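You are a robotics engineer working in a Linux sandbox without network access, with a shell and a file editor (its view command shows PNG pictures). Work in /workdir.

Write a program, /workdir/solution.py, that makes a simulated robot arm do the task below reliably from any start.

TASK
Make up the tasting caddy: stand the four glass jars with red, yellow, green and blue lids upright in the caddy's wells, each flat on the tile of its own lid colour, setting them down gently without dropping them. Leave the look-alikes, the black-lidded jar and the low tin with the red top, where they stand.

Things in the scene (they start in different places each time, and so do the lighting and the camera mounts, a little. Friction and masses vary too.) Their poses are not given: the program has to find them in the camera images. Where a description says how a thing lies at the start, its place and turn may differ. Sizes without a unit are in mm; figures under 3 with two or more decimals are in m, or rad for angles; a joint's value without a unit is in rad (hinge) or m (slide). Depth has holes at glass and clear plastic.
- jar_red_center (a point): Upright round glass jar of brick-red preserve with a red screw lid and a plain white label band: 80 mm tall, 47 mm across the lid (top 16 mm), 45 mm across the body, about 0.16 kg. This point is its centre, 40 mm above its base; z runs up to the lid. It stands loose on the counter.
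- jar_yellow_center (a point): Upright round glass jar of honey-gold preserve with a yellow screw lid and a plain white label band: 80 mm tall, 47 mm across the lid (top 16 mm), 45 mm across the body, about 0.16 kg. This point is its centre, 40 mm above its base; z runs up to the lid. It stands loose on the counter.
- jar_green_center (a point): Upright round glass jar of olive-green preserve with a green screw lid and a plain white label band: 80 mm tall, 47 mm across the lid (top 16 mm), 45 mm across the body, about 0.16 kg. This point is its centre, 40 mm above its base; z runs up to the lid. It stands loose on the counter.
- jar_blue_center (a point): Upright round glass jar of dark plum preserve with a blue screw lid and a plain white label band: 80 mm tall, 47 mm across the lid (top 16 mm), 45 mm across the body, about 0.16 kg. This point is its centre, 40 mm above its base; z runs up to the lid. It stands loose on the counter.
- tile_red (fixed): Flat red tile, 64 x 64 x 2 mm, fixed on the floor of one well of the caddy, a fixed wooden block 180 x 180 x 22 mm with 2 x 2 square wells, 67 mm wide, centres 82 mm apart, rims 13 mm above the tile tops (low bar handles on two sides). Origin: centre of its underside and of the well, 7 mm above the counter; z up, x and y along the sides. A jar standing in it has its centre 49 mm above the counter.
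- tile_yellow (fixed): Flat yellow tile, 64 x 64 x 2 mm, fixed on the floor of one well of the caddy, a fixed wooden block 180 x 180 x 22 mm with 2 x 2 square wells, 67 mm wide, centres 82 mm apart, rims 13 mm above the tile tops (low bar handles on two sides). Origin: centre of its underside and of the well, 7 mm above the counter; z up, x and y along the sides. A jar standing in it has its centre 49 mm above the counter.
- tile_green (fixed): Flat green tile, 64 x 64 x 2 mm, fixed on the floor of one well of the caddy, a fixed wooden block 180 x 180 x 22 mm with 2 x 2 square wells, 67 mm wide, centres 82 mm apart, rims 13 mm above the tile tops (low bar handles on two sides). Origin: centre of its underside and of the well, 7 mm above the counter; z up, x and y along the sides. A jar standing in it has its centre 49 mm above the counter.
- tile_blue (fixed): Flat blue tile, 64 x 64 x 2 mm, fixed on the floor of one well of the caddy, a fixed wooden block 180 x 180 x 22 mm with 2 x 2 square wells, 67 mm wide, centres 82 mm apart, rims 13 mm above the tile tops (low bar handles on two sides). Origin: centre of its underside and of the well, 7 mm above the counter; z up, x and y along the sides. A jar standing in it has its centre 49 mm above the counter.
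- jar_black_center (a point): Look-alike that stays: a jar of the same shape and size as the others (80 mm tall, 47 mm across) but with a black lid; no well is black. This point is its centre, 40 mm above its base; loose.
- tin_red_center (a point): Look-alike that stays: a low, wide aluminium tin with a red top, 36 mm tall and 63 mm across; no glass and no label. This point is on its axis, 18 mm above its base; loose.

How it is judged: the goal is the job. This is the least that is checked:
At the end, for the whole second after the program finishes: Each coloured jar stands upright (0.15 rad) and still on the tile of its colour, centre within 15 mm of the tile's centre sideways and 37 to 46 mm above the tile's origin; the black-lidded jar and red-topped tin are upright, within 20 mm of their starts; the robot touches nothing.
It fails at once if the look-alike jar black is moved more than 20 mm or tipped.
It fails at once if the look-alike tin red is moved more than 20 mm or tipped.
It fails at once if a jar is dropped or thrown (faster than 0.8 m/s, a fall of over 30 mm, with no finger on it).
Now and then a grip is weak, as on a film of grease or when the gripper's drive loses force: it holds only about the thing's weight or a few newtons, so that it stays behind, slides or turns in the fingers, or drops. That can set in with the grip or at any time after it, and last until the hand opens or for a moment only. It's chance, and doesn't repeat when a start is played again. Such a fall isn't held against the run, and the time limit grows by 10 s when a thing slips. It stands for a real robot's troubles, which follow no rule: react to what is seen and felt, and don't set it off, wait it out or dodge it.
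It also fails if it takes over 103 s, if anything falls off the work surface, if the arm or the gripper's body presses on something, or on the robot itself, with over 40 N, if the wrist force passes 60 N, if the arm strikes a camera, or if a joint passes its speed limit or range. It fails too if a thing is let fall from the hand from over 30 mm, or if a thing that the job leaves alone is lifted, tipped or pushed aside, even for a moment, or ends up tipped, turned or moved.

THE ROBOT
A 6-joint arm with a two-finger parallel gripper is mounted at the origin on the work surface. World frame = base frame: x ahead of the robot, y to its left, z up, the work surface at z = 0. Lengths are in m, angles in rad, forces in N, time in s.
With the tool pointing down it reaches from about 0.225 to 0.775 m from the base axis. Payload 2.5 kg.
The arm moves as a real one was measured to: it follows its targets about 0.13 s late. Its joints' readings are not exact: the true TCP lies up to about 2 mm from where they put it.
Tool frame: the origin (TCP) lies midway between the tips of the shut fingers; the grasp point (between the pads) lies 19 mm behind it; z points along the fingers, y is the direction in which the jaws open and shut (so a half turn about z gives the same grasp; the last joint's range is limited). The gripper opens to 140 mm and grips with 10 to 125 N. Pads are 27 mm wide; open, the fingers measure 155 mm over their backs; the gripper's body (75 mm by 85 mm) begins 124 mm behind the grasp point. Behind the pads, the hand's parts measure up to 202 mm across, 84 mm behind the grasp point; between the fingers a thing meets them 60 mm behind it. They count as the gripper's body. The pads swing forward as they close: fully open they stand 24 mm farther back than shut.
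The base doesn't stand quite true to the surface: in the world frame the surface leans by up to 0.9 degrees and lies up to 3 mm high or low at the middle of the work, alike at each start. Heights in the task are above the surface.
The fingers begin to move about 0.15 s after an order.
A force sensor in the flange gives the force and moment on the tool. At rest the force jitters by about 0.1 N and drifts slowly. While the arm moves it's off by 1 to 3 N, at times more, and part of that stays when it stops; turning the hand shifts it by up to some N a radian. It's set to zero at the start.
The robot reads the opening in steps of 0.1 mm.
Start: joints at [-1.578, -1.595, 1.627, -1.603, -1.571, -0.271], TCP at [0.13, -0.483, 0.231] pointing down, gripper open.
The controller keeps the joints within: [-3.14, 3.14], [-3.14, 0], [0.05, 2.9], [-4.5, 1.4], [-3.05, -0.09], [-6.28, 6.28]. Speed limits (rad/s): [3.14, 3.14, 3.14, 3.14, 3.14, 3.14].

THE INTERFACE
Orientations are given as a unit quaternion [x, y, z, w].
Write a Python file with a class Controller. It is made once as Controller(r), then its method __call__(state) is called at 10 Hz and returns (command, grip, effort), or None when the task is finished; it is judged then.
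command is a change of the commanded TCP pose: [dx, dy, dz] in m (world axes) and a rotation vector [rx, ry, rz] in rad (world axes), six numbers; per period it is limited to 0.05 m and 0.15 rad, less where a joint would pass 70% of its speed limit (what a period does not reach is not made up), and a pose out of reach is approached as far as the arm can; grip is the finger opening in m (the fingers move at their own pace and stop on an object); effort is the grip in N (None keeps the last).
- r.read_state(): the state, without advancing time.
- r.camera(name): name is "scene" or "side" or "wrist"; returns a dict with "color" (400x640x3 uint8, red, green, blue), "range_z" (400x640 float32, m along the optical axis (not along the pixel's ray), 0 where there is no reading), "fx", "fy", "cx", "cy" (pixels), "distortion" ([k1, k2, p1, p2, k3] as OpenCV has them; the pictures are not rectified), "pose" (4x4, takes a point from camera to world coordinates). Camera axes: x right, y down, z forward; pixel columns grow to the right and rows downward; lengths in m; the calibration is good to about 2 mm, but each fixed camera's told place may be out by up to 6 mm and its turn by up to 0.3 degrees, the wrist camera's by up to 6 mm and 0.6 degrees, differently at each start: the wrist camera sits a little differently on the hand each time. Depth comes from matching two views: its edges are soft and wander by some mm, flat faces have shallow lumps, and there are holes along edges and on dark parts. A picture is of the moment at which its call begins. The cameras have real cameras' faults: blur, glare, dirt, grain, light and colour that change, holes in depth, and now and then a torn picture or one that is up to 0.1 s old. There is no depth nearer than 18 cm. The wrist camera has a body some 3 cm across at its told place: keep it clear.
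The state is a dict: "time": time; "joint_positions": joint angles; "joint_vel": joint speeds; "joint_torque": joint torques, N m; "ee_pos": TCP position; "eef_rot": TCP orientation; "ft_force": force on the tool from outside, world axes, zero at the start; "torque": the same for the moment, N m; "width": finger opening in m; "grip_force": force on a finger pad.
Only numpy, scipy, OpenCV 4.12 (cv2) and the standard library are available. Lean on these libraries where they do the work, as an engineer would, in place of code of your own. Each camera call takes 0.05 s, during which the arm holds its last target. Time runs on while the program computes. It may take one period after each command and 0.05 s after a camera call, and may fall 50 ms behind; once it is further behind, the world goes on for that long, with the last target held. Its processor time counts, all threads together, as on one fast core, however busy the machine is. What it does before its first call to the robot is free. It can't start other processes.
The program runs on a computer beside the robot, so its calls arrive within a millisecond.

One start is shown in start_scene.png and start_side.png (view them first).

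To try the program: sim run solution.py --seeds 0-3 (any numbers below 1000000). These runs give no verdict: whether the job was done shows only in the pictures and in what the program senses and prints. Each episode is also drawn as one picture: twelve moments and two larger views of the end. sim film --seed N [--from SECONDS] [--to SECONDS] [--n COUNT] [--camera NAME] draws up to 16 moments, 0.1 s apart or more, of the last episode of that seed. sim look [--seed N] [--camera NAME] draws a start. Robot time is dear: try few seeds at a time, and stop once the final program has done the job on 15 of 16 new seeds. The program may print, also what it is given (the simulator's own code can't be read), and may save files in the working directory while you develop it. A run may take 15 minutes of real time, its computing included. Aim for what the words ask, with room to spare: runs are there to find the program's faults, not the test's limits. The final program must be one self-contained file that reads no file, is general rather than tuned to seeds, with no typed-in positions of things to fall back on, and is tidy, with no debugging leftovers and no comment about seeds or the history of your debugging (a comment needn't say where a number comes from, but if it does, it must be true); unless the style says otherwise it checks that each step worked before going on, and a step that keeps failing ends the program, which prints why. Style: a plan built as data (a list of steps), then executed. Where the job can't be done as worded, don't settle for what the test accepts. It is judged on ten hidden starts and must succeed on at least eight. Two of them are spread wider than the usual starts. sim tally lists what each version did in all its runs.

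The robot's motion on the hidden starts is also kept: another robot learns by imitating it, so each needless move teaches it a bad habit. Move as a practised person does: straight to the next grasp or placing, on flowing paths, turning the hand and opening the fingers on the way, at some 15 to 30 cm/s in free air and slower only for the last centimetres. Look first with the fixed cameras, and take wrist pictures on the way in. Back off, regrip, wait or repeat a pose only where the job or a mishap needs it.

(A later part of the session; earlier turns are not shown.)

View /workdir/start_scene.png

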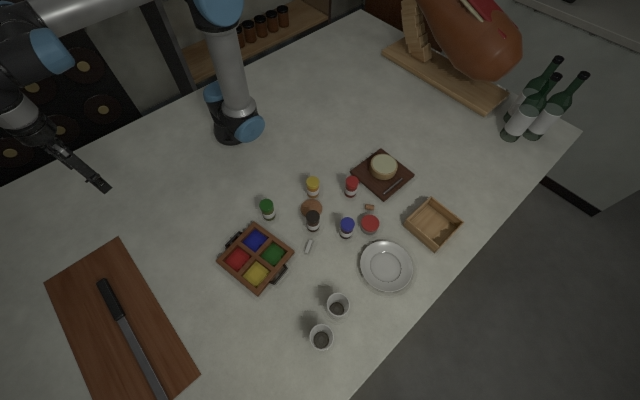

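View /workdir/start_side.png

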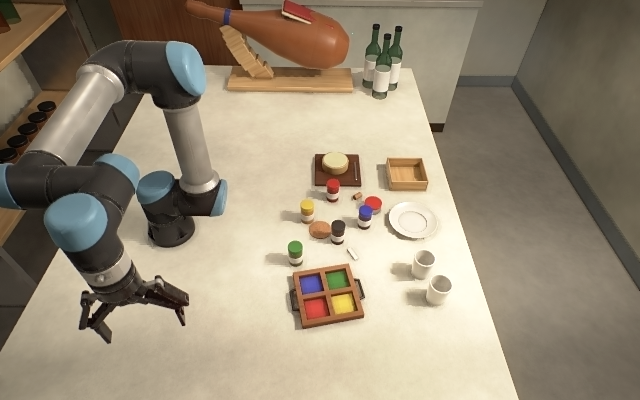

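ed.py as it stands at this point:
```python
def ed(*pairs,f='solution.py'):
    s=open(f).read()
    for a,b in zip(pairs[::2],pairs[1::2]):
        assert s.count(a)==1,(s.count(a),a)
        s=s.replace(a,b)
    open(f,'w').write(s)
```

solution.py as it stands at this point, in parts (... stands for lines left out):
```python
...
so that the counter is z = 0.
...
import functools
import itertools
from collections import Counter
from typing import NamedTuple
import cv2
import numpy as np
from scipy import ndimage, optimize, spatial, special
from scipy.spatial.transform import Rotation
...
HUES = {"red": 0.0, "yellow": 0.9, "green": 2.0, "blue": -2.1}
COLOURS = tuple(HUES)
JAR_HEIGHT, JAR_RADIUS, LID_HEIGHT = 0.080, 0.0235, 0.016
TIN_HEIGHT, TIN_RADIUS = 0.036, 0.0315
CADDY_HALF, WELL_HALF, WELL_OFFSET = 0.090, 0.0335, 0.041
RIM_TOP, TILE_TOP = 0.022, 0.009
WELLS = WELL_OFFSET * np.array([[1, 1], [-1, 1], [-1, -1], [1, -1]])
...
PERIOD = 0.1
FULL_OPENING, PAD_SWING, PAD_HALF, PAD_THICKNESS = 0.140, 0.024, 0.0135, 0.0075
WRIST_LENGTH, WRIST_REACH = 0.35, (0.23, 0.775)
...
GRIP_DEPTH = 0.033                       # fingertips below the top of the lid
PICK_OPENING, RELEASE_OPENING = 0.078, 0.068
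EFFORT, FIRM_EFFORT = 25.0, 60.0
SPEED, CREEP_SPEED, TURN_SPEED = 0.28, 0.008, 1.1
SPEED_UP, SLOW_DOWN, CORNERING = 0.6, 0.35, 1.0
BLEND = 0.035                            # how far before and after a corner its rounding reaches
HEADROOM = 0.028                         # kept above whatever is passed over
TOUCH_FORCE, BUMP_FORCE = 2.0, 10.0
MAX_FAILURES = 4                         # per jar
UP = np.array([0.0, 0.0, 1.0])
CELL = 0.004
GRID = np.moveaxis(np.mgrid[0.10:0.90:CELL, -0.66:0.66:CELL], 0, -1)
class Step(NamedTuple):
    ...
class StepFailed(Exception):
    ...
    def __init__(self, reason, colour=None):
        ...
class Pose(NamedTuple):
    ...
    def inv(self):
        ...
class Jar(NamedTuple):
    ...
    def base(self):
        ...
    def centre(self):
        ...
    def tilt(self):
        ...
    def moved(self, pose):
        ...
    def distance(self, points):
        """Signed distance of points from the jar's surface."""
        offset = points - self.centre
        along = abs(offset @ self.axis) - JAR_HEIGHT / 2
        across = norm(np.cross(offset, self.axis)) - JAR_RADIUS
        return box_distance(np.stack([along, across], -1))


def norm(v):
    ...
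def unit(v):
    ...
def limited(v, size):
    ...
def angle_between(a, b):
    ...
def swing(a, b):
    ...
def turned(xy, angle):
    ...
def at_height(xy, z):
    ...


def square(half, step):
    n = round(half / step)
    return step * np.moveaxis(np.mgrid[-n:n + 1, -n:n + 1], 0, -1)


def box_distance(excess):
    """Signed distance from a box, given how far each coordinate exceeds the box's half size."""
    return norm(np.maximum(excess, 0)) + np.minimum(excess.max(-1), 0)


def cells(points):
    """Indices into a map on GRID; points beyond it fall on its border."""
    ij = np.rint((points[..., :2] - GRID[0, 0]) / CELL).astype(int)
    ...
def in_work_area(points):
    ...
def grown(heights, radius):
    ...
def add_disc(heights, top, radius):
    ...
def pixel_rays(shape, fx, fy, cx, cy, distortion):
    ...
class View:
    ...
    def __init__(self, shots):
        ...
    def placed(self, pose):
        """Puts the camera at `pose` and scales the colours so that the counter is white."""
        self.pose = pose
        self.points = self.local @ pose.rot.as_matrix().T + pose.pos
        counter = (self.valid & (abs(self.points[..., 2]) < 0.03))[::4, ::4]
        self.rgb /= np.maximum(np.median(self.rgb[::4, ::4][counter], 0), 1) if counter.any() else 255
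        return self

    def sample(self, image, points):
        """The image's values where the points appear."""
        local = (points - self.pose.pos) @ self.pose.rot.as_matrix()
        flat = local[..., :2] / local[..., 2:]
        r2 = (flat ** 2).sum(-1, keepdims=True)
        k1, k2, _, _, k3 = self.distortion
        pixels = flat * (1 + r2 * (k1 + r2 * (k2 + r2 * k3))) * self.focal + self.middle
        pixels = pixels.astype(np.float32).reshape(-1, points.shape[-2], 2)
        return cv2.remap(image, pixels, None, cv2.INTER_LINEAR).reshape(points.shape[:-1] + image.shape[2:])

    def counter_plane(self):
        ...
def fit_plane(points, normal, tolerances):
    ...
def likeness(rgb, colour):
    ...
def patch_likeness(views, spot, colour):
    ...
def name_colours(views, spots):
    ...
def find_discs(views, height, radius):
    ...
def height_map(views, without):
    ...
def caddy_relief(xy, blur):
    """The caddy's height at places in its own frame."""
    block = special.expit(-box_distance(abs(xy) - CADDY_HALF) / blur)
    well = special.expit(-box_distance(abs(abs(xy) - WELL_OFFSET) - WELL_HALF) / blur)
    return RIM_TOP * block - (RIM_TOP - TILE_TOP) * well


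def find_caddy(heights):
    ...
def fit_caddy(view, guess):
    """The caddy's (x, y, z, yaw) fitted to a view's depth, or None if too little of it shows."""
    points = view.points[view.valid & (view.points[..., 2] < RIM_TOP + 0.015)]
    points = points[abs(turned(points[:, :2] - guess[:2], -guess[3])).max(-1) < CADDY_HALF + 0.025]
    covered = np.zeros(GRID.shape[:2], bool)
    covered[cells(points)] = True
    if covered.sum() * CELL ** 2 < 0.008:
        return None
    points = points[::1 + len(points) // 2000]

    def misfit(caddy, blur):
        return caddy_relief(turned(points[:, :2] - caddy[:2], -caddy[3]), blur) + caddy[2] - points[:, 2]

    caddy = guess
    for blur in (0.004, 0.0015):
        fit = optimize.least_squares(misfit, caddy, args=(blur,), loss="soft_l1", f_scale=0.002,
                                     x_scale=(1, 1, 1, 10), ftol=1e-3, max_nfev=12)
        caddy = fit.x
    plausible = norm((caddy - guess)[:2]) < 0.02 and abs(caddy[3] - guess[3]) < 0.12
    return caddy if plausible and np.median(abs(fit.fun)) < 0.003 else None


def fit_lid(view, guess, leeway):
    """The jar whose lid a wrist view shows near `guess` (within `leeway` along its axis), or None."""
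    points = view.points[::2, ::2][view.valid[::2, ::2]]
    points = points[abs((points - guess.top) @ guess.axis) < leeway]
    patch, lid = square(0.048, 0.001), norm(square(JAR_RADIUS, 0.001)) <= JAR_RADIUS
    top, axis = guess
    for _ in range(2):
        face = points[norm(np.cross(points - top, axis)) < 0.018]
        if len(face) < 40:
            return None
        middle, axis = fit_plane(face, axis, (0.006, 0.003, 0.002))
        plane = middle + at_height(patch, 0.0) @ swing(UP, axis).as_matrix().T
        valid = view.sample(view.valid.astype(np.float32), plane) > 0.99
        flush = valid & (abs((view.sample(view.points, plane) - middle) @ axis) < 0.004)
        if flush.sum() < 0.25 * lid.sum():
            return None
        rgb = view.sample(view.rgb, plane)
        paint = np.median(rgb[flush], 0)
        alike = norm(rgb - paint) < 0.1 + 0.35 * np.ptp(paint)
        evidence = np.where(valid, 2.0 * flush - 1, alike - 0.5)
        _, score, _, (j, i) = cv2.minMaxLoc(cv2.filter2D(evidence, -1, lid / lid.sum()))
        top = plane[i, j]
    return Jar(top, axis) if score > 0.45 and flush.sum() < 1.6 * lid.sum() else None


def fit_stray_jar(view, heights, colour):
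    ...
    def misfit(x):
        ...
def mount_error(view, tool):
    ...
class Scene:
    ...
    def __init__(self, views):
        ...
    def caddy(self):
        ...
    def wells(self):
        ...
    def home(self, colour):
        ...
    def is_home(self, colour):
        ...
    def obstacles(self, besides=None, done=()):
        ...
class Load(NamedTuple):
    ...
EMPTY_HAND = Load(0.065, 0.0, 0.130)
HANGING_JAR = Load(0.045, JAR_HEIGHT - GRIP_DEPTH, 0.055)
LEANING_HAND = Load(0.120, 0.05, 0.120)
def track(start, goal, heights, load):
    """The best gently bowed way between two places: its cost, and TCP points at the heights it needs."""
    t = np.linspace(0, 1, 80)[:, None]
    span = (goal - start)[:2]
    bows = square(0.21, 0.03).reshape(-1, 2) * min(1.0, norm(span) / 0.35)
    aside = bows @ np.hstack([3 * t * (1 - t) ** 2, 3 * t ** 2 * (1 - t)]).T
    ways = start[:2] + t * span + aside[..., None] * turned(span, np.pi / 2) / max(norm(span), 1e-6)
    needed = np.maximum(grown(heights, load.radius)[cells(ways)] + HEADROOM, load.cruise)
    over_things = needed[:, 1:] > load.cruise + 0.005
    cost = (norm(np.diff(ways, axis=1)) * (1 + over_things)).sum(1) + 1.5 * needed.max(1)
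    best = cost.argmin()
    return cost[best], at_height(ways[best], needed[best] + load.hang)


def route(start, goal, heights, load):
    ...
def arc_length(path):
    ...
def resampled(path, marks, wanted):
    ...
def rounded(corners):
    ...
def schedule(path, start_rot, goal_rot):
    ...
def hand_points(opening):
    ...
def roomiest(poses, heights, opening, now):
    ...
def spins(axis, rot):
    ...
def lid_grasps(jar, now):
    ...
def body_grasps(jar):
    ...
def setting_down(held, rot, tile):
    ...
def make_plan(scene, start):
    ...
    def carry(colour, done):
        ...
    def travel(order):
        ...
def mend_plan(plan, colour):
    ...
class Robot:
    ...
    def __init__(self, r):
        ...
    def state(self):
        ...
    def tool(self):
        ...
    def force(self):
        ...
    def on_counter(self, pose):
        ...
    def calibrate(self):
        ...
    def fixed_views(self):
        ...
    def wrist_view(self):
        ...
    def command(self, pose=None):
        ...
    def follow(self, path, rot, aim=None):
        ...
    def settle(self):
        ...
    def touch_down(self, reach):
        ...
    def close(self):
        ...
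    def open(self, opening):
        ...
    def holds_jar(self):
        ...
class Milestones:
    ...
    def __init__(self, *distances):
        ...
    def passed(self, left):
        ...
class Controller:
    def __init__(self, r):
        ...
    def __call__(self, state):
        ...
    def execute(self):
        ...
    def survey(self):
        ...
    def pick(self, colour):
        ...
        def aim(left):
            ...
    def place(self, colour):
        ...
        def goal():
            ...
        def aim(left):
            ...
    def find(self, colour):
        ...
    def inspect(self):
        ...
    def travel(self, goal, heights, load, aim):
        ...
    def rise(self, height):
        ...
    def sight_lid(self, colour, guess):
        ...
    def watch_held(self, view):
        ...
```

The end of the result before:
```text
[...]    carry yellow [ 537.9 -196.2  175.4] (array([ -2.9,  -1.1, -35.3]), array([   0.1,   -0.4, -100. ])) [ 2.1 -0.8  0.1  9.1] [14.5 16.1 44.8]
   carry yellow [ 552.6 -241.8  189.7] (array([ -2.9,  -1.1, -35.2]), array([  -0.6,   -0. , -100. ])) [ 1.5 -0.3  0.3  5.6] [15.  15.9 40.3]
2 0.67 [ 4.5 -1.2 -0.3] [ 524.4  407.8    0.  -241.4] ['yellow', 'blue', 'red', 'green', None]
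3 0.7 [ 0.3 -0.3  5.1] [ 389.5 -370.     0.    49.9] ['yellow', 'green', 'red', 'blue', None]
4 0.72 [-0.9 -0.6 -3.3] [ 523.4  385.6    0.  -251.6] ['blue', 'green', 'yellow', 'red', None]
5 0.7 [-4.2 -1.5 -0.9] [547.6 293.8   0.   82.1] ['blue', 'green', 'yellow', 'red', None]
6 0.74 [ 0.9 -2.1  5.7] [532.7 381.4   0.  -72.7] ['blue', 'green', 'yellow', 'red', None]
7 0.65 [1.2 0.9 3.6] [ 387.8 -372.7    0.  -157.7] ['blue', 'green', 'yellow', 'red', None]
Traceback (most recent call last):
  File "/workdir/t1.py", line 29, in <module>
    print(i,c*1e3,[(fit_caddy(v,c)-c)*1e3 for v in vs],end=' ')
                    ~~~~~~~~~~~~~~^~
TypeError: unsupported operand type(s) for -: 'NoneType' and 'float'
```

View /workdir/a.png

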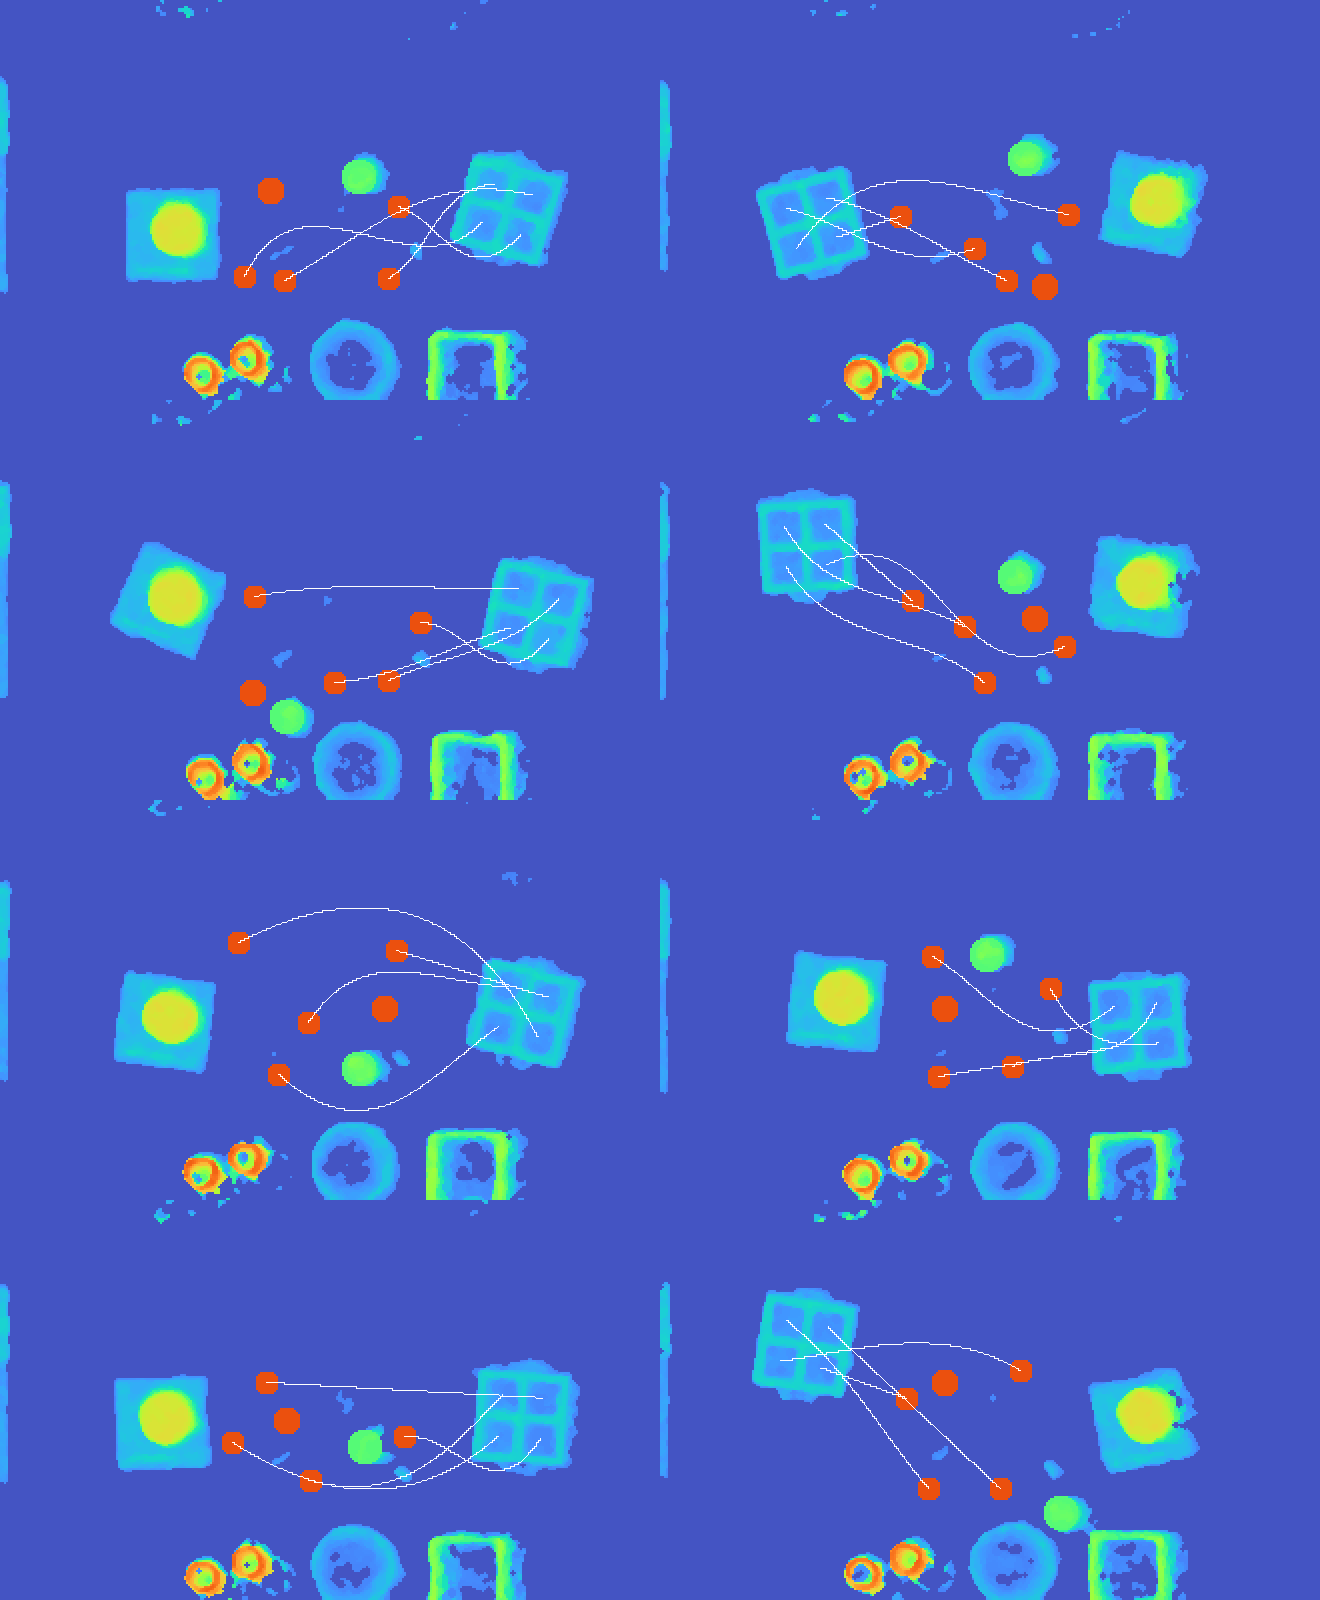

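```bash
cd /workdir; python3 - <<'E'
from ed import ed
ed(".sum(1) + 1.5 * needed.max(1)",".sum(1) + 1.5 * needed.max(1) + 0.25 * norm(bows)",
"np.median(abs(fit.fun)) < 0.003","np.median(abs(fit.fun)) < 0.0045",
"""    points = view.points[view.valid & (view.points[..., 2] < RIM_TOP + 0.015)]
""","""    points = view.cloud(0.003)
    points = points[points[:, 2] < RIM_TOP + 0.015]
""",
"len(points) // 2000","len(points) // 1500",
"view.points[::2, ::2][view.valid[::2, ::2]]","view.cloud(0.002)",
"    def sample(self","""    def cloud(self, spacing):
        \"\"\"The measured points, thinned to about this spacing on the counter.\"\"\"
        n = max(1, round(spacing * self.focal[0] / self.pose.pos[2]))
        return self.points[::n, ::n][self.valid[::n, ::n]]

    def sample(self""",
"""        return box_distance(np.stack([along, across], -1))""","        return box_distance(along, across)",
'''def box_distance(excess):
    """Signed distance from a box, given how far each coordinate exceeds the box's half size."""
    return norm(np.maximum(excess, 0)) + np.minimum(excess.max(-1), 0)''','''def box_distance(a, b):
    """Signed distance from a rectangle, given how far each coordinate exceeds its half size."""
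    return np.hypot(np.maximum(a, 0), np.maximum(b, 0)) + np.minimum(np.maximum(a, b), 0)''',
"""    block = special.expit(-box_distance(abs(xy) - CADDY_HALF) / blur)
    well = special.expit(-box_distance(abs(abs(xy) - WELL_OFFSET) - WELL_HALF) / blur)""",
"""    folded = np.moveaxis(abs(xy), -1, 0)
    block = special.expit(-box_distance(*(folded - CADDY_HALF)) / blur)
    well = special.expit(-box_distance(*(abs(folded - WELL_OFFSET) - WELL_HALF)) / blur)""")
E
OPENBLAS_NUM_THREADS=1 python3 t1.py | grep -v "None \[" | tail -22
cat > tail.py <<'E'

import pickle as _pk
np.set_printoptions(precision=1,suppress=True,linewidth=200)
_C=Controller
class _R:
    def __init__(s,r,c): s.r=r;s.c=c;s.pics=[]
    def read_state(s): return s.r.read_state()
    def camera(s,n):
        st=s.r.read_state();p=s.r.camera(n);s.pics.append((n,tuple(s.c.plan[0]),st,p));return p
class Controller(_C):
    def __init__(s,r):
        s.rr=_R(r,s);super().__init__(s.rr);s.log=[];s.hs=[]
    def watch_held(s,v):
        o=super().watch_held(v);s.hs.append(round(float(o)*1e3,1));return o
    def sight_lid(s,c,g):
        o=super().sight_lid(c,g);j=s.scene.jars[c]
        L=[l[1] for l in s.log if l[0]==('place',c)] or [s.log[-1][1]]
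        print('%.1f'%s.robot.state['time'],s.plan[0].action,c,o,(j.top-g.top)*1e3,'tilt %.2f'%j.tilt,'slid',s.hs,'ncad',len(s.scene.caddy_sightings),'F %.0f'%max(norm(l['ft_force']) for l in L[-10:]),'gmin %.0f'%min([l['grip_force'] for l in L[1:-3]]+[99]));s.hs=[]
        return o
    def __call__(s,st):
        try: o=super().__call__(st)
        except Exception:
            import traceback;print(traceback.format_exc());o=None
        s.log.append((tuple(s.plan[0]) if s.plan else None,st,s.robot.target.pos,s.robot.tool.pos,s.robot.opening,s.robot.effort))
        if o is None or st['time']>100:
            tag='%d_%d'%tuple(s.scene.caddy_sightings[0][:2]*1e3);print('log',tag,'t=%.1f'%st['time'])
            _pk.dump(s.log,open(f'/workdir/data/L{tag}.pkl','wb'))
            for k in range(0,len(s.rr.pics),30): _pk.dump(s.rr.pics[k:k+30],open(f'/workdir/data/P{tag}_{k//30}.pkl','wb'))
            return None
        return o
E
cat solution.py tail.py > dev.py; time sim run dev.py --seeds 2-5
```

```text
   reach yellow [ 532.1 -180.1   78.1] (array([-1.8,  2.7,  0.1]), array([ -0.9,  -0.1, 100. ])) [ 1.9 -0.4  0.1  8.4] [11.6 15.8 12.6]
   reach yellow [ 532.  -180.    57.7] (array([-1.3,  3.5,  0.2]), array([ -0.2,   0.5, 100. ])) [ 2.1 -0.6  0.2 10.2] [12.5 15.5 19.9]
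   reach yellow [ 532.  -180.    47.2] (array([-1.9,  3.5,  0.3]), array([ -0.8,   0.4, 100. ])) [ 1.7 -0.6  0.3  8.4] [11.6 14.8 12.9]
   carry yellow [ 531.9 -180.    45.4] (array([ -2.9,  -1.2, -35.2]), array([  -0. ,   -0.7, -100. ])) [ 1.6 -0.4  0.3  6.8] [11.5 14.1 10.6]
   carry yellow [ 531.7 -179.9   54.6] (array([ -2.9,  -1.1, -35.2]), array([  -0. ,    0.3, -100. ])) [ 1.5 -0.8  0.2  7.2] [11.2 13.8 13. ]
   carry yellow [ 531.8 -179.9   82.7] (array([ -2.9,  -1.1, -35.2]), array([   0.8,   -0. , -100. ])) [ 1.7 -0.7  0.2  6.9] [11.9 15.7 14.9]
   carry yellow [ 537.9 -196.2  175.4] (array([ -2.9,  -1.1, -35.3]), array([   0.1,   -0.4, -100. ])) [ 2.1 -0.8  0.1  7.3] [15.7 21.2 21. ]
   carry yellow [ 552.6 -241.8  189.7] (array([ -2.9,  -1.1, -35.2]), array([  -0.6,   -0. , -100. ])) [ 1.7 -0.2  0.3  2.4] [14.3 17.5 13.1]
2 0.48 [ 4.5 -1.2 -0.3] [ 526.9  407.3    0.  -228.3] ['yellow', 'blue', 'green', 'red', None]
3 0.45 [ 0.3 -0.3  5.1] [ 389.5 -370.1    0.    49.4] ['yellow', 'green', 'blue', 'red', None]
4 0.48 [-0.9 -0.6 -3.3] [ 523.4  385.6    0.  -251.6] ['blue', 'green', 'yellow', 'red', None]
5 0.51 [-4.2 -1.5 -0.9] [547.6 293.8   0.   82.1] ['blue', 'green', 'yellow', 'red', None]
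6 0.76 [ 0.9 -2.1  5.7] [533.7 382.5   0.  -76.5] ['blue', 'red', 'green', 'yellow', None]
7 0.71 [1.2 0.9 3.6] [ 388.  -372.9    0.  -159.5] ['blue', 'green', 'yellow', 'red', None]
0 [ 516.   352.     0.  -261.8] [array([  1.1,   2.1,   1.6, -31.6]), array([  3. ,  -1.2,   2. , -21.9])] 0.83043593 0.5058411
1 [ 544.  -360.     0.   261.8] [array([-0.2,  1.9,  0.1,  9.1]), array([0.9, 1.8, 0.5, 4.7])] 0.88819385 0.49415776
2 [ 524.   408.     0.  -261.8] [array([ 0.4, -0.2,  1.3, 20.4]), array([ 5.5, -1.2,  1.2, 46.6])] 0.8187209 0.51187867
3 [ 392.  -368.     0.    87.3] [array([ -3.1,  -3.5,  -0.1, -38. ]), array([ -2. ,  -0.6,   0.6, -37.6])] 0.85001785 0.43507835
4 [ 524.   384.     0.  -261.8] [array([ 0.1,  5.2,  0.9, -2.9]), array([-1.3, -2.1,  1.5, 23.3])] 0.83030915 0.4989099
5 [548.  292.    0.   87.3] [array([ 0. ,  2.3,  1. , -0.3]), array([ -0.8,   1.2,   0.4, -10.1])] 0.86802965 0.5155613
6 [532.  380.    0.  -87.3] [array([ 0.7,  1.4,  1. , 14.5]), array([2.6, 3.6, 0.7, 7.1])] 0.81516105 0.49376518
7 [ 388.  -372.     0.  -174.5] [array([ 1.8, -0.4,  0.3, 21.3]), array([-1.8, -1.4,  0.1,  8.7])] 0.86387044 0.4507376
seed 2: ran (29.83 s, 0.33 s of it while the program computed)
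  peaks (forces smoothed over 0.04 s; joint_speed as a share of its limit): {'wrist_N': 6.99, 'joint_speed': 0.19}
  printed:
    8.1 place yellow True [-0.7  1.3  0.4] tilt 0.01 slid [-0.5, -0.0, 0.5, 0.1, 0.1] ncad 3 F 3 gmin 25
    14.7 place blue True [-2.4  4.3  0. ] tilt 0.01 slid [-0.4, 0.1, 1.3, 0.8, 0.1] ncad 7 F 3 gmin 25
    20.5 place green True [-0.8 -0.3 -0.1] tilt 0.01 slid [-0.4, 0.0, 0.0, 0.0, -0.0] ncad 10 F 5 gmin 25
    27.4 place red True [ 0.3 -0.4 -0. ] tilt 0.00 slid [-0.2, -0.1, 0.1, 0.0, -0.1] ncad 11 F 7 gmin 25
    All four jars stand on their tiles.
    log 526_407 t=28.4
seed 3: ran (31.77 s, 0.37 s of it while the program computed)
  peaks (forces smoothed over 0.04 s; joint_speed as a share of its limit): {'wrist_N': 10.67, 'joint_speed': 0.26}
  printed:
    7.1 place yellow True [0.2 0.1 0.1] tilt 0.01 slid [0.1, -0.1, 0.0, -0.0, 0.1] ncad 5 F 10 gmin 25
    14.0 place green True [ 0.5  0.1 -0.1] tilt 0.00 slid [-0.1, 0.0, -0.1, 0.1, -0.0] ncad 9 F 7 gmin 25
    22.1 place red True [-0.4  2.2 -0.2] tilt 0.01 slid [-0.1, -0.1, 0.0, -0.0, 0.0] ncad 13 F 7 gmin 25
    29.3 place blue True [-0.5  0.5  0.1] tilt 0.01 slid [-0.3, 0.0, 0.0, 0.0, 0.0] ncad 17 F 7 gmin 25
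    All four jars stand on their tiles.
    log 389_-369 t=30.3
seed 4: ran (32.37 s, 0.37 s of it while the program computed)
  peaks (forces smoothed over 0.04 s; joint_speed as a share of its limit): {'wrist_N': 8.88, 'joint_speed': 0.29}
  printed:
    8.4 place blue True [-0.5 -0.8 -0. ] tilt 0.01 slid [-0.1, 0.0, 0.0, 0.1, 0.0] ncad 5 F 6 gmin 25
    16.2 place green True [-0.3 -1.1  0.1] tilt 0.01 slid [-0.2, 0.1, 0.0, -0.0, 0.0] ncad 7 F 8 gmin 25
    22.3 place yellow True [-3.3  1.3 -0.2] tilt 0.01 slid [-0.4, 0.1, -0.0, 0.1, -0.0] ncad 11 F 7 gmin 25
    29.9 place red True [-0.3 -0.6 -0.9] tilt 0.01 slid [-0.3, 0.0, 0.1, -0.0, -0.0] ncad 15 F 8 gmin 25
    All four jars stand on their tiles.
    log 523_385 t=30.9
seed 5: ran (29.17 s, 0.37 s of it while the program computed)
  peaks (forces smoothed over 0.04 s; joint_speed as a share of its limit): {'wrist_N': 11.29, 'joint_speed': 0.22}
  printed:
    7.7 place blue True [-0.4 -0.1 -0.9] tilt 0.00 slid [0.1, 0.0, 0.1, 0.0, -0.1] ncad 3 F 8 gmin 25
    13.9 place green True [-1.4 -0.1 -0.9] tilt 0.01 slid [0.2, -0.1, 0.0, 0.1, -0.1] ncad 7 F 10 gmin 25
    19.7 place yellow True [-1.1 -0.4 -0.5] tilt 0.00 slid [0.2, -0.0, 0.1, 0.0, -0.1] ncad 10 F 11 gmin 25
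    26.7 place red True [-0.4 -0.6 -0.7] tilt 0.00 slid [0.4, -0.1, 0.1, 0.0, -0.0] ncad 11 F 8 gmin 25
    All four jars stand on their tiles.
    log 547_293 t=27.7
seed 2 drawn, picture: /workdir/pics/film_14_2.png
seed 3 drawn, picture: /workdir/pics/film_14_3.png
seed 4 drawn, picture: /workdir/pics/film_14_4.png
seed 5 drawn, picture: /workdir/pics/film_14_5.png
4 run

real	1m17.324s
user	0m0.043s
sys	0m0.008s
```

View /workdir/pics/film_14_2.png

```bash
cd /workdir; cat > pl.py <<'E'
import pickle,sys,numpy as np
np.set_printoptions(precision=1,suppress=True,linewidth=200)
L=pickle.load(open(f'data/L{sys.argv[1]}.pkl','rb'))
for a,b in zip(L,L[1:]):
    s=b[1]
    if float(sys.argv[2])<=s['time']<=float(sys.argv[3]): print('%.2f'%s['time'],b[0],b[2]*1e3,b[3]*1e3,'v%.0f'%(np.linalg.norm(s['ee_pos']-a[1]['ee_pos'])/(s['time']-a[1]['time'])*100),s['ft_force'],'w%.1f g%.1f'%(s['width']*1e3,s['grip_force']),b[4],b[5])
E
python3 pl.py 526_407 7 15.5
```

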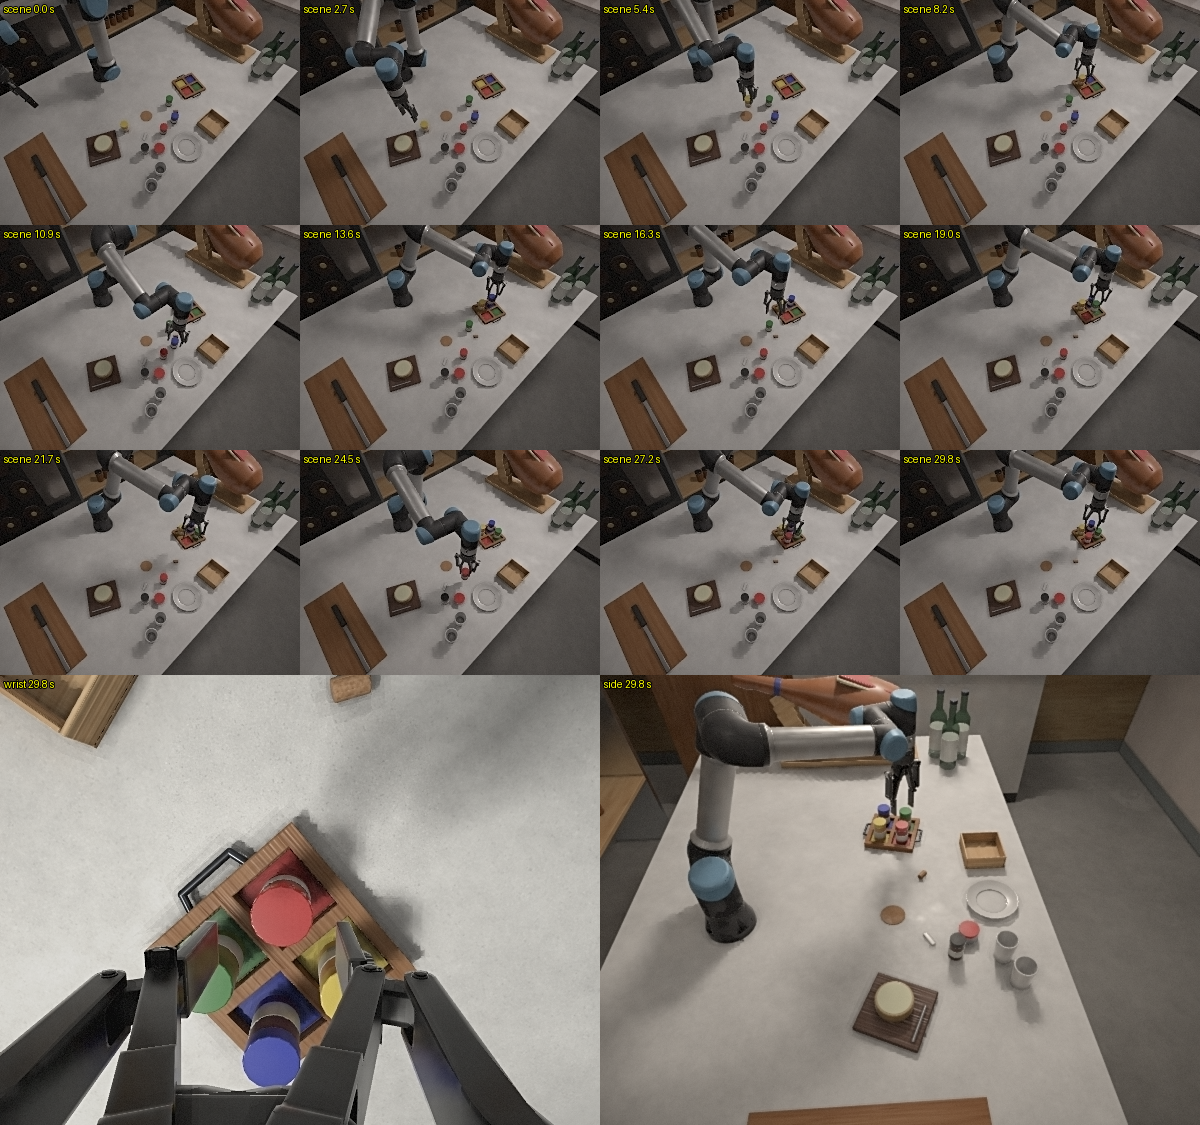

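```text
7.08 ('place', 'yellow') [478.9 371.7  58.5] [478.7 371.3  67.3] v9 [-0.3  0.1 -1.7] w45.6 g24.8 0.0 25.0
7.18 ('place', 'yellow') [478.9 371.7  57.7] [478.7 371.5  61.8] v6 [-0.3 -0.1 -1.2] w45.6 g24.8 0.0 25.0
7.28 ('place', 'yellow') [478.9 371.7  56.9] [478.7 371.5  59. ] v3 [-0.7 -0.4 -1.1] w45.6 g24.8 0.0 25.0
7.38 ('place', 'yellow') [478.9 371.7  56.1] [478.8 371.6  57.8] v1 [-0.   0.1 -1.4] w45.6 g24.8 0.0 25.0
7.48 ('place', 'yellow') [478.9 371.7  55.3] [478.8 371.6  56.9] v1 [-0.2  0.2 -1.5] w45.6 g24.8 0.0 25.0
7.58 ('place', 'yellow') [478.9 371.7  54.5] [478.8 371.6  56.1] v1 [ 0.  -0.  -1.1] w45.6 g24.8 0.0 25.0
7.68 ('place', 'yellow') [478.9 371.7  55.6] [478.9 371.8  55.6] v1 [-1.1 -0.4  2.6] w45.6 g25.2 0.0 25.0
7.78 ('place', 'yellow') [478.9 371.7  55.6] [478.9 371.8  55.1] v0 [-1.  -0.1  1.5] w45.6 g25.4 0.068 25.0
7.88 ('place', 'yellow') [478.9 371.7  55.6] [478.8 371.6  55.3] v0 [-0.3 -0.6 -1.6] w45.6 g25.2 0.068 25.0
7.98 ('place', 'yellow') [478.9 371.7  55.6] [478.9 371.6  55.5] v0 [ 0.  -0.3  0.1] w55.4 g0.0 0.068 25.0
8.08 ('pick', 'blue') [478.9 371.7  58.4] [478.9 371.6  55.6] v0 [-0.1 -0.1  0.2] w67.9 g0.0 0.068 25.0
8.23 ('pick', 'blue') [478.9 371.7  66.8] [478.8 371.6  56. ] v0 [-0.2 -0.2 -0.1] w67.9 g0.0 0.068 25.0
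8.33 ('pick', 'blue') [478.9 371.7  80.7] [478.8 371.5  58.9] v3 [ 0.  -0.4 -0.9] w67.9 g0.0 0.068 25.0
8.43 ('pick', 'blue') [479.  371.5  99.7] [478.8 371.5  66.6] v8 [ 0.7 -0.9 -1.4] w67.9 g0.0 0.068 25.0
8.53 ('pick', 'blue') [481.9 367.5 116.4] [478.9 371.6  79.5] v13 [ 0.9  0.3 -0.7] w67.9 g0.0 0.078 25.0
8.63 ('pick', 'blue') [488.6 357.9 126.6] [479.6 371.   96.6] v17 [ 0.4 -0.6 -0.7] w67.9 g0.0 0.078 25.0
8.73 ('pick', 'blue') [499.7 342.3 130. ] [482.5 367.2 112.7] v17 [ 1.1  0.1 -1.1] w76.7 g0.0 0.078 25.0
8.83 ('pick', 'blue') [514.3 321.7 130. ] [488.9 358.3 123.7] v15 [-1.2 -0.1  1.4] w77.9 g0.0 0.078 25.0
8.93 ('pick', 'blue') [529.9 299.7 130. ] [499.2 343.8 128.6] v18 [-0.9  1.3 -0.1] w77.9 g0.0 0.078 25.0
9.03 ('pick', 'blue') [545.5 277.6 130. ] [512.7 324.7 129.8] v23 [-1.1  0.6 -0.7] w77.9 g0.0 0.078 25.0
9.13 ('pick', 'blue') [561.1 255.6 130. ] [527.8 303.3 130. ] v26 [-0.1 -1.4 -1.3] w77.9 g0.0 0.078 25.0
9.23 ('pick', 'blue') [576.8 233.5 130. ] [543.3 281.4 130. ] v27 [ 0.8  1.1 -0.9] w77.9 g0.0 0.078 25.0
9.33 ('pick', 'blue') [592.4 211.5 130. ] [558.9 259.4 130. ] v27 [ 1.  -0.2  0. ] w77.9 g0.0 0.078 25.0
9.43 ('pick', 'blue') [608.  189.4 130. ] [574.5 237.4 130.1] v27 [1.7 1.4 1.2] w77.9 g0.0 0.078 25.0
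9.53 ('pick', 'blue') [622.9 168.3 130. ] [590.1 215.3 130.1] v27 [ 0.4 -0.6 -0.4] w77.9 g0.0 0.078 25.0
9.63 ('pick', 'blue') [636.  149.9 130. ] [605.6 193.4 130.1] v27 [ 0.2 -1.6 -0.6] w77.9 g0.0 0.078 25.0
9.73 ('pick', 'blue') [645.7 132.5 128.2] [627.2 162.9 130. ] v26 [ 0.6 -1.6 -0.8] w77.9 g0.0 0.078 25.0
9.88 ('pick', 'blue') [653.8 121.1 120.3] [635.8 149.8 129.7] v18 [-0.3  0.7 -0.7] w77.9 g0.0 0.078 25.0
9.98 ('pick', 'blue') [656.5 113.9 105.2] [648.5 129.4 124.9] v17 [-0.4 -0.5  1.3] w77.9 g0.0 0.078 25.0
10.13 ('pick', 'blue') [657.2 113.   87.4] [654.8 118.4 113.8] v13 [ 0.3 -0.9  1.4] w77.9 g0.0 0.078 25.0
10.28 ('pick', 'blue') [657.2 113.   72.7] [656.5 114.7 104.2] v11 [ 0.3 -0.7  1.4] w77.9 g0.0 0.078 25.0
10.38 ('pick', 'blue') [657.2 113.   61.3] [657.2 113.4  90.1] v14 [-0.5  0.2  0.7] w77.9 g0.0 0.078 25.0
10.48 ('pick', 'blue') [657.2 113.   53.2] [657.2 113.   75.6] v15 [-0.6 -0.3 -0.6] w77.9 g0.0 0.078 25.0
10.58 ('pick', 'blue') [657.2 113.   48.3] [657.1 113.   63.8] v12 [ 0.8 -0.6 -0.5] w77.9 g0.0 0.078 25.0
10.68 ('pick', 'blue') [657.2 113.   46.6] [657.  113.   55.1] v9 [ 0.3  0.4 -0.8] w77.9 g0.0 0.078 25.0
10.78 ('pick', 'blue') [657.2 113.   46.6] [657.1 113.   49.8] v5 [ 0.  -0.3 -0.1] w77.9 g0.0 0.0 25.0
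10.88 ('pick', 'blue') [657.2 113.   46.6] [657.  113.   47.3] v2 [-0.6 -0.9 -0.2] w77.9 g0.0 0.0 25.0
10.98 ('pick', 'blue') [657.2 113.   46.6] [657.1 113.   46.8] v1 [ 0.2 -0.5 -0.2] w68.1 g0.0 0.0 25.0
11.08 ('place', 'blue') [657.2 113.   49.5] [657.2 113.   46.7] v0 [ 0.3 -1.1  1.6] w45.6 g24.9 0.0 25.0
11.18 ('place', 'blue') [657.2 113.   58.1] [657.  113.   47.1] v0 [ 0.3 -0.7 -2. ] w45.6 g24.8 0.0 25.0
11.28 ('place', 'blue') [657.1 113.1  72.4] [656.8 112.9  49.8] v3 [-0.7  0.4 -1.8] w45.6 g24.9 0.0 25.0
11.38 ('place', 'blue') [655.7 117.4  88.5] [656.9 113.   63.4] v8 [-0.2 -1.4 -3.4] w45.6 g24.9 0.0 25.0
11.53 ('place', 'blue') [651.2 128.2  98.5] [656.7 113.8  72.9] v10 [ 0.3 -0.7 -3.5] w45.6 g24.9 0.0 25.0
11.63 ('place', 'blue') [644.1 146.3 101.6] [655.3 117.9  85.3] v13 [ 0.4 -0.8 -2.3] w45.6 g24.8 0.0 25.0
11.73 ('place', 'blue') [635.5 170.3 101.6] [651.5 128.   95.5] v15 [ 0.8 -0.4 -0.8] w45.6 g24.8 0.0 25.0
11.83 ('place', 'blue') [627.2 196.4 101.6] [645.1 144.9 100.1] v19 [ 0.6 -2.3 -0.7] w45.6 g24.8 0.0 25.0
11.93 ('place', 'blue') [619.4 222.6 101.6] [637.1 167.3 101.2] v24 [ 0.7 -0.7 -0.3] w45.6 g24.8 0.0 25.0
12.03 ('place', 'blue') [611.7 248.8 101.6] [628.9 192.5 101.4] v27 [ 0.2 -0.8 -1.8] w45.6 g24.8 0.0 25.0
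12.13 ('place', 'blue') [603.8 275.  101.6] [620.9 218.5 101.5] v27 [ 1.  -0.2 -3.2] w45.6 g24.8 0.0 25.0
12.23 ('place', 'blue') [595.2 300.9 101.6] [613.2 244.6 101.5] v27 [ 2.4 -1.8 -1.3] w45.6 g24.8 0.0 25.0
12.33 ('place', 'blue') [585.6 326.5 101.6] [605.2 270.8 101.5] v27 [ 1.2 -0.2 -1.3] w45.6 g24.8 0.0 25.0
12.43 ('place', 'blue') [574.6 351.5 101.6] [596.6 296.7 101.5] v27 [ 0.3 -0.1 -1.6] w45.6 g24.8 0.0 25.0
12.53 ('place', 'blue') [560.3 376.  101.8] [582.  334.7 101.4] v27 [ 0.4 -1.  -2.9] w45.6 g24.8 0.0 25.0
12.68 ('place', 'blue') [545.8 398.6 101.8] [573.9 351.9 101.5] v22 [ 0.9 -1.8 -0.6] w45.4 g24.8 0.0 25.0
12.78 ('place', 'blue') [531.8 417.1 103.3] [555.4 383.5 101.6] v24 [ 1.7  0.7 -1.5] w45.4 g24.8 0.0 25.0
12.93 ('place', 'blue') [518.  432.3 103. ] [545.5 398.4 101.9] v20 [ 0.7 -1.3 -1.8] w45.4 g24.8 0.0 25.0
13.03 ('place', 'blue') [507.1 443.3  98.2] [527.1 421.9 102.8] v20 [ 0.3  0.1 -1.8] w45.4 g24.8 0.0 25.0
13.18 ('place', 'blue') [500.5 449.3  86.7] [518.2 432.  102.1] v16 [ 0.9 -1.3 -2.1] w45.4 g24.8 0.0 25.0
13.28 ('place', 'blue') [497.6 452.1  75.4] [505.5 444.8  93.3] v13 [ 0.4  1.4 -0.7] w45.4 g24.8 0.0 25.0
13.43 ('place', 'blue') [497.4 452.3  67.1] [501.  448.9  86.2] v11 [-0.4 -0.1 -1.2] w45.4 g24.8 0.0 25.0
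13.53 ('place', 'blue') [497.4 452.3  62.1] [498.5 451.3  77.2] v10 [-0.4  0.8 -1.8] w45.4 g24.8 0.0 25.0
13.63 ('place', 'blue') [497.4 452.3  60.4] [497.5 452.   68.8] v8 [ 0.5 -0.5 -1.7] w45.4 g24.8 0.0 25.0
13.73 ('place', 'blue') [497.4 452.3  59.6] [497.3 452.1  63.4] v5 [-0.  -0.1 -2.2] w45.4 g24.8 0.0 25.0
13.83 ('place', 'blue') [497.4 452.3  58.8] [497.2 452.2  60.8] v3 [ 0.3 -0.5 -1.6] w45.4 g24.8 0.0 25.0
13.93 ('place', 'blue') [497.4 452.3  58. ] [497.3 452.2  59.6] v1 [ 0.7 -0.4 -1.9] w45.4 g24.8 0.0 25.0
14.03 ('place', 'blue') [497.4 452.3  57.2] [497.3 452.2  58.8] v1 [ 0.2 -0.5 -2.2] w45.4 g24.8 0.0 25.0
14.13 ('place', 'blue') [497.4 452.3  56.4] [497.3 452.2  58. ] v1 [ 0.3 -0.1 -0.7] w45.4 g24.8 0.0 25.0
14.23 ('place', 'blue') [497.4 452.3  57.5] [497.4 452.4  57.5] v1 [-0.5  0.5  2.4] w45.4 g25.2 0.0 25.0
14.33 ('place', 'blue') [497.4 452.3  57.5] [497.4 452.5  57.1] v0 [-0.3  1.   1.9] w45.4 g25.4 0.068 25.0
14.43 ('place', 'blue') [497.4 452.3  57.5] [497.3 452.3  57.2] v0 [ 0.2 -0.1 -1.8] w45.4 g25.2 0.068 25.0
14.53 ('place', 'blue') [497.4 452.3  57.5] [497.4 452.3  57.4] v0 [-0.   0.1 -0.2] w55.4 g0.0 0.068 25.0
14.63 ('pick', 'green') [497.4 452.3  60.4] [497.4 452.3  57.5] v0 [ 0.3 -0.1  0.3] w67.9 g0.0 0.068 25.0
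14.78 ('pick', 'green') [497.4 452.3  69.2] [497.3 452.2  57.9] v0 [-0.2  0.2 -0.3] w67.9 g0.0 0.068 25.0
14.88 ('pick', 'green') [497.4 452.3  83.8] [497.3 452.2  60.9] v3 [-0.1 -0.  -1.2] w67.9 g0.0 0.068 25.0
14.98 ('pick', 'green') [497.5 451.7 103.2] [497.3 452.1  68.9] v8 [-1.2 -0.4 -0.9] w67.9 g0.0 0.068 25.0
15.08 ('pick', 'green') [498.6 445.4 119.1] [497.4 452.1  82.5] v14 [-0.9  0.  -0.6] w67.9 g0.0 0.078 25.0
15.18 ('pick', 'green') [500.9 432.  128. ] [497.8 450.9  99.9] v17 [-0.6  1.8  0. ] w67.9 g0.0 0.078 25.0
15.28 ('pick', 'green') [504.5 410.9 130. ] [498.9 445.  115.4] v17 [-0.8  1.5  1.7] w76.7 g0.0 0.078 25.0
15.38 ('pick', 'green') [509.  384.5 130. ] [501.1 432.5 125.2] v16 [-0.6  1.5  1.6] w77.9 g0.0 0.078 25.0
15.48 ('pick', 'green') [513.7 357.3 130. ] [504.5 412.9 129. ] v20 [-1.   0.1  1.5] w77.9 g0.0 0.078 25.0
```

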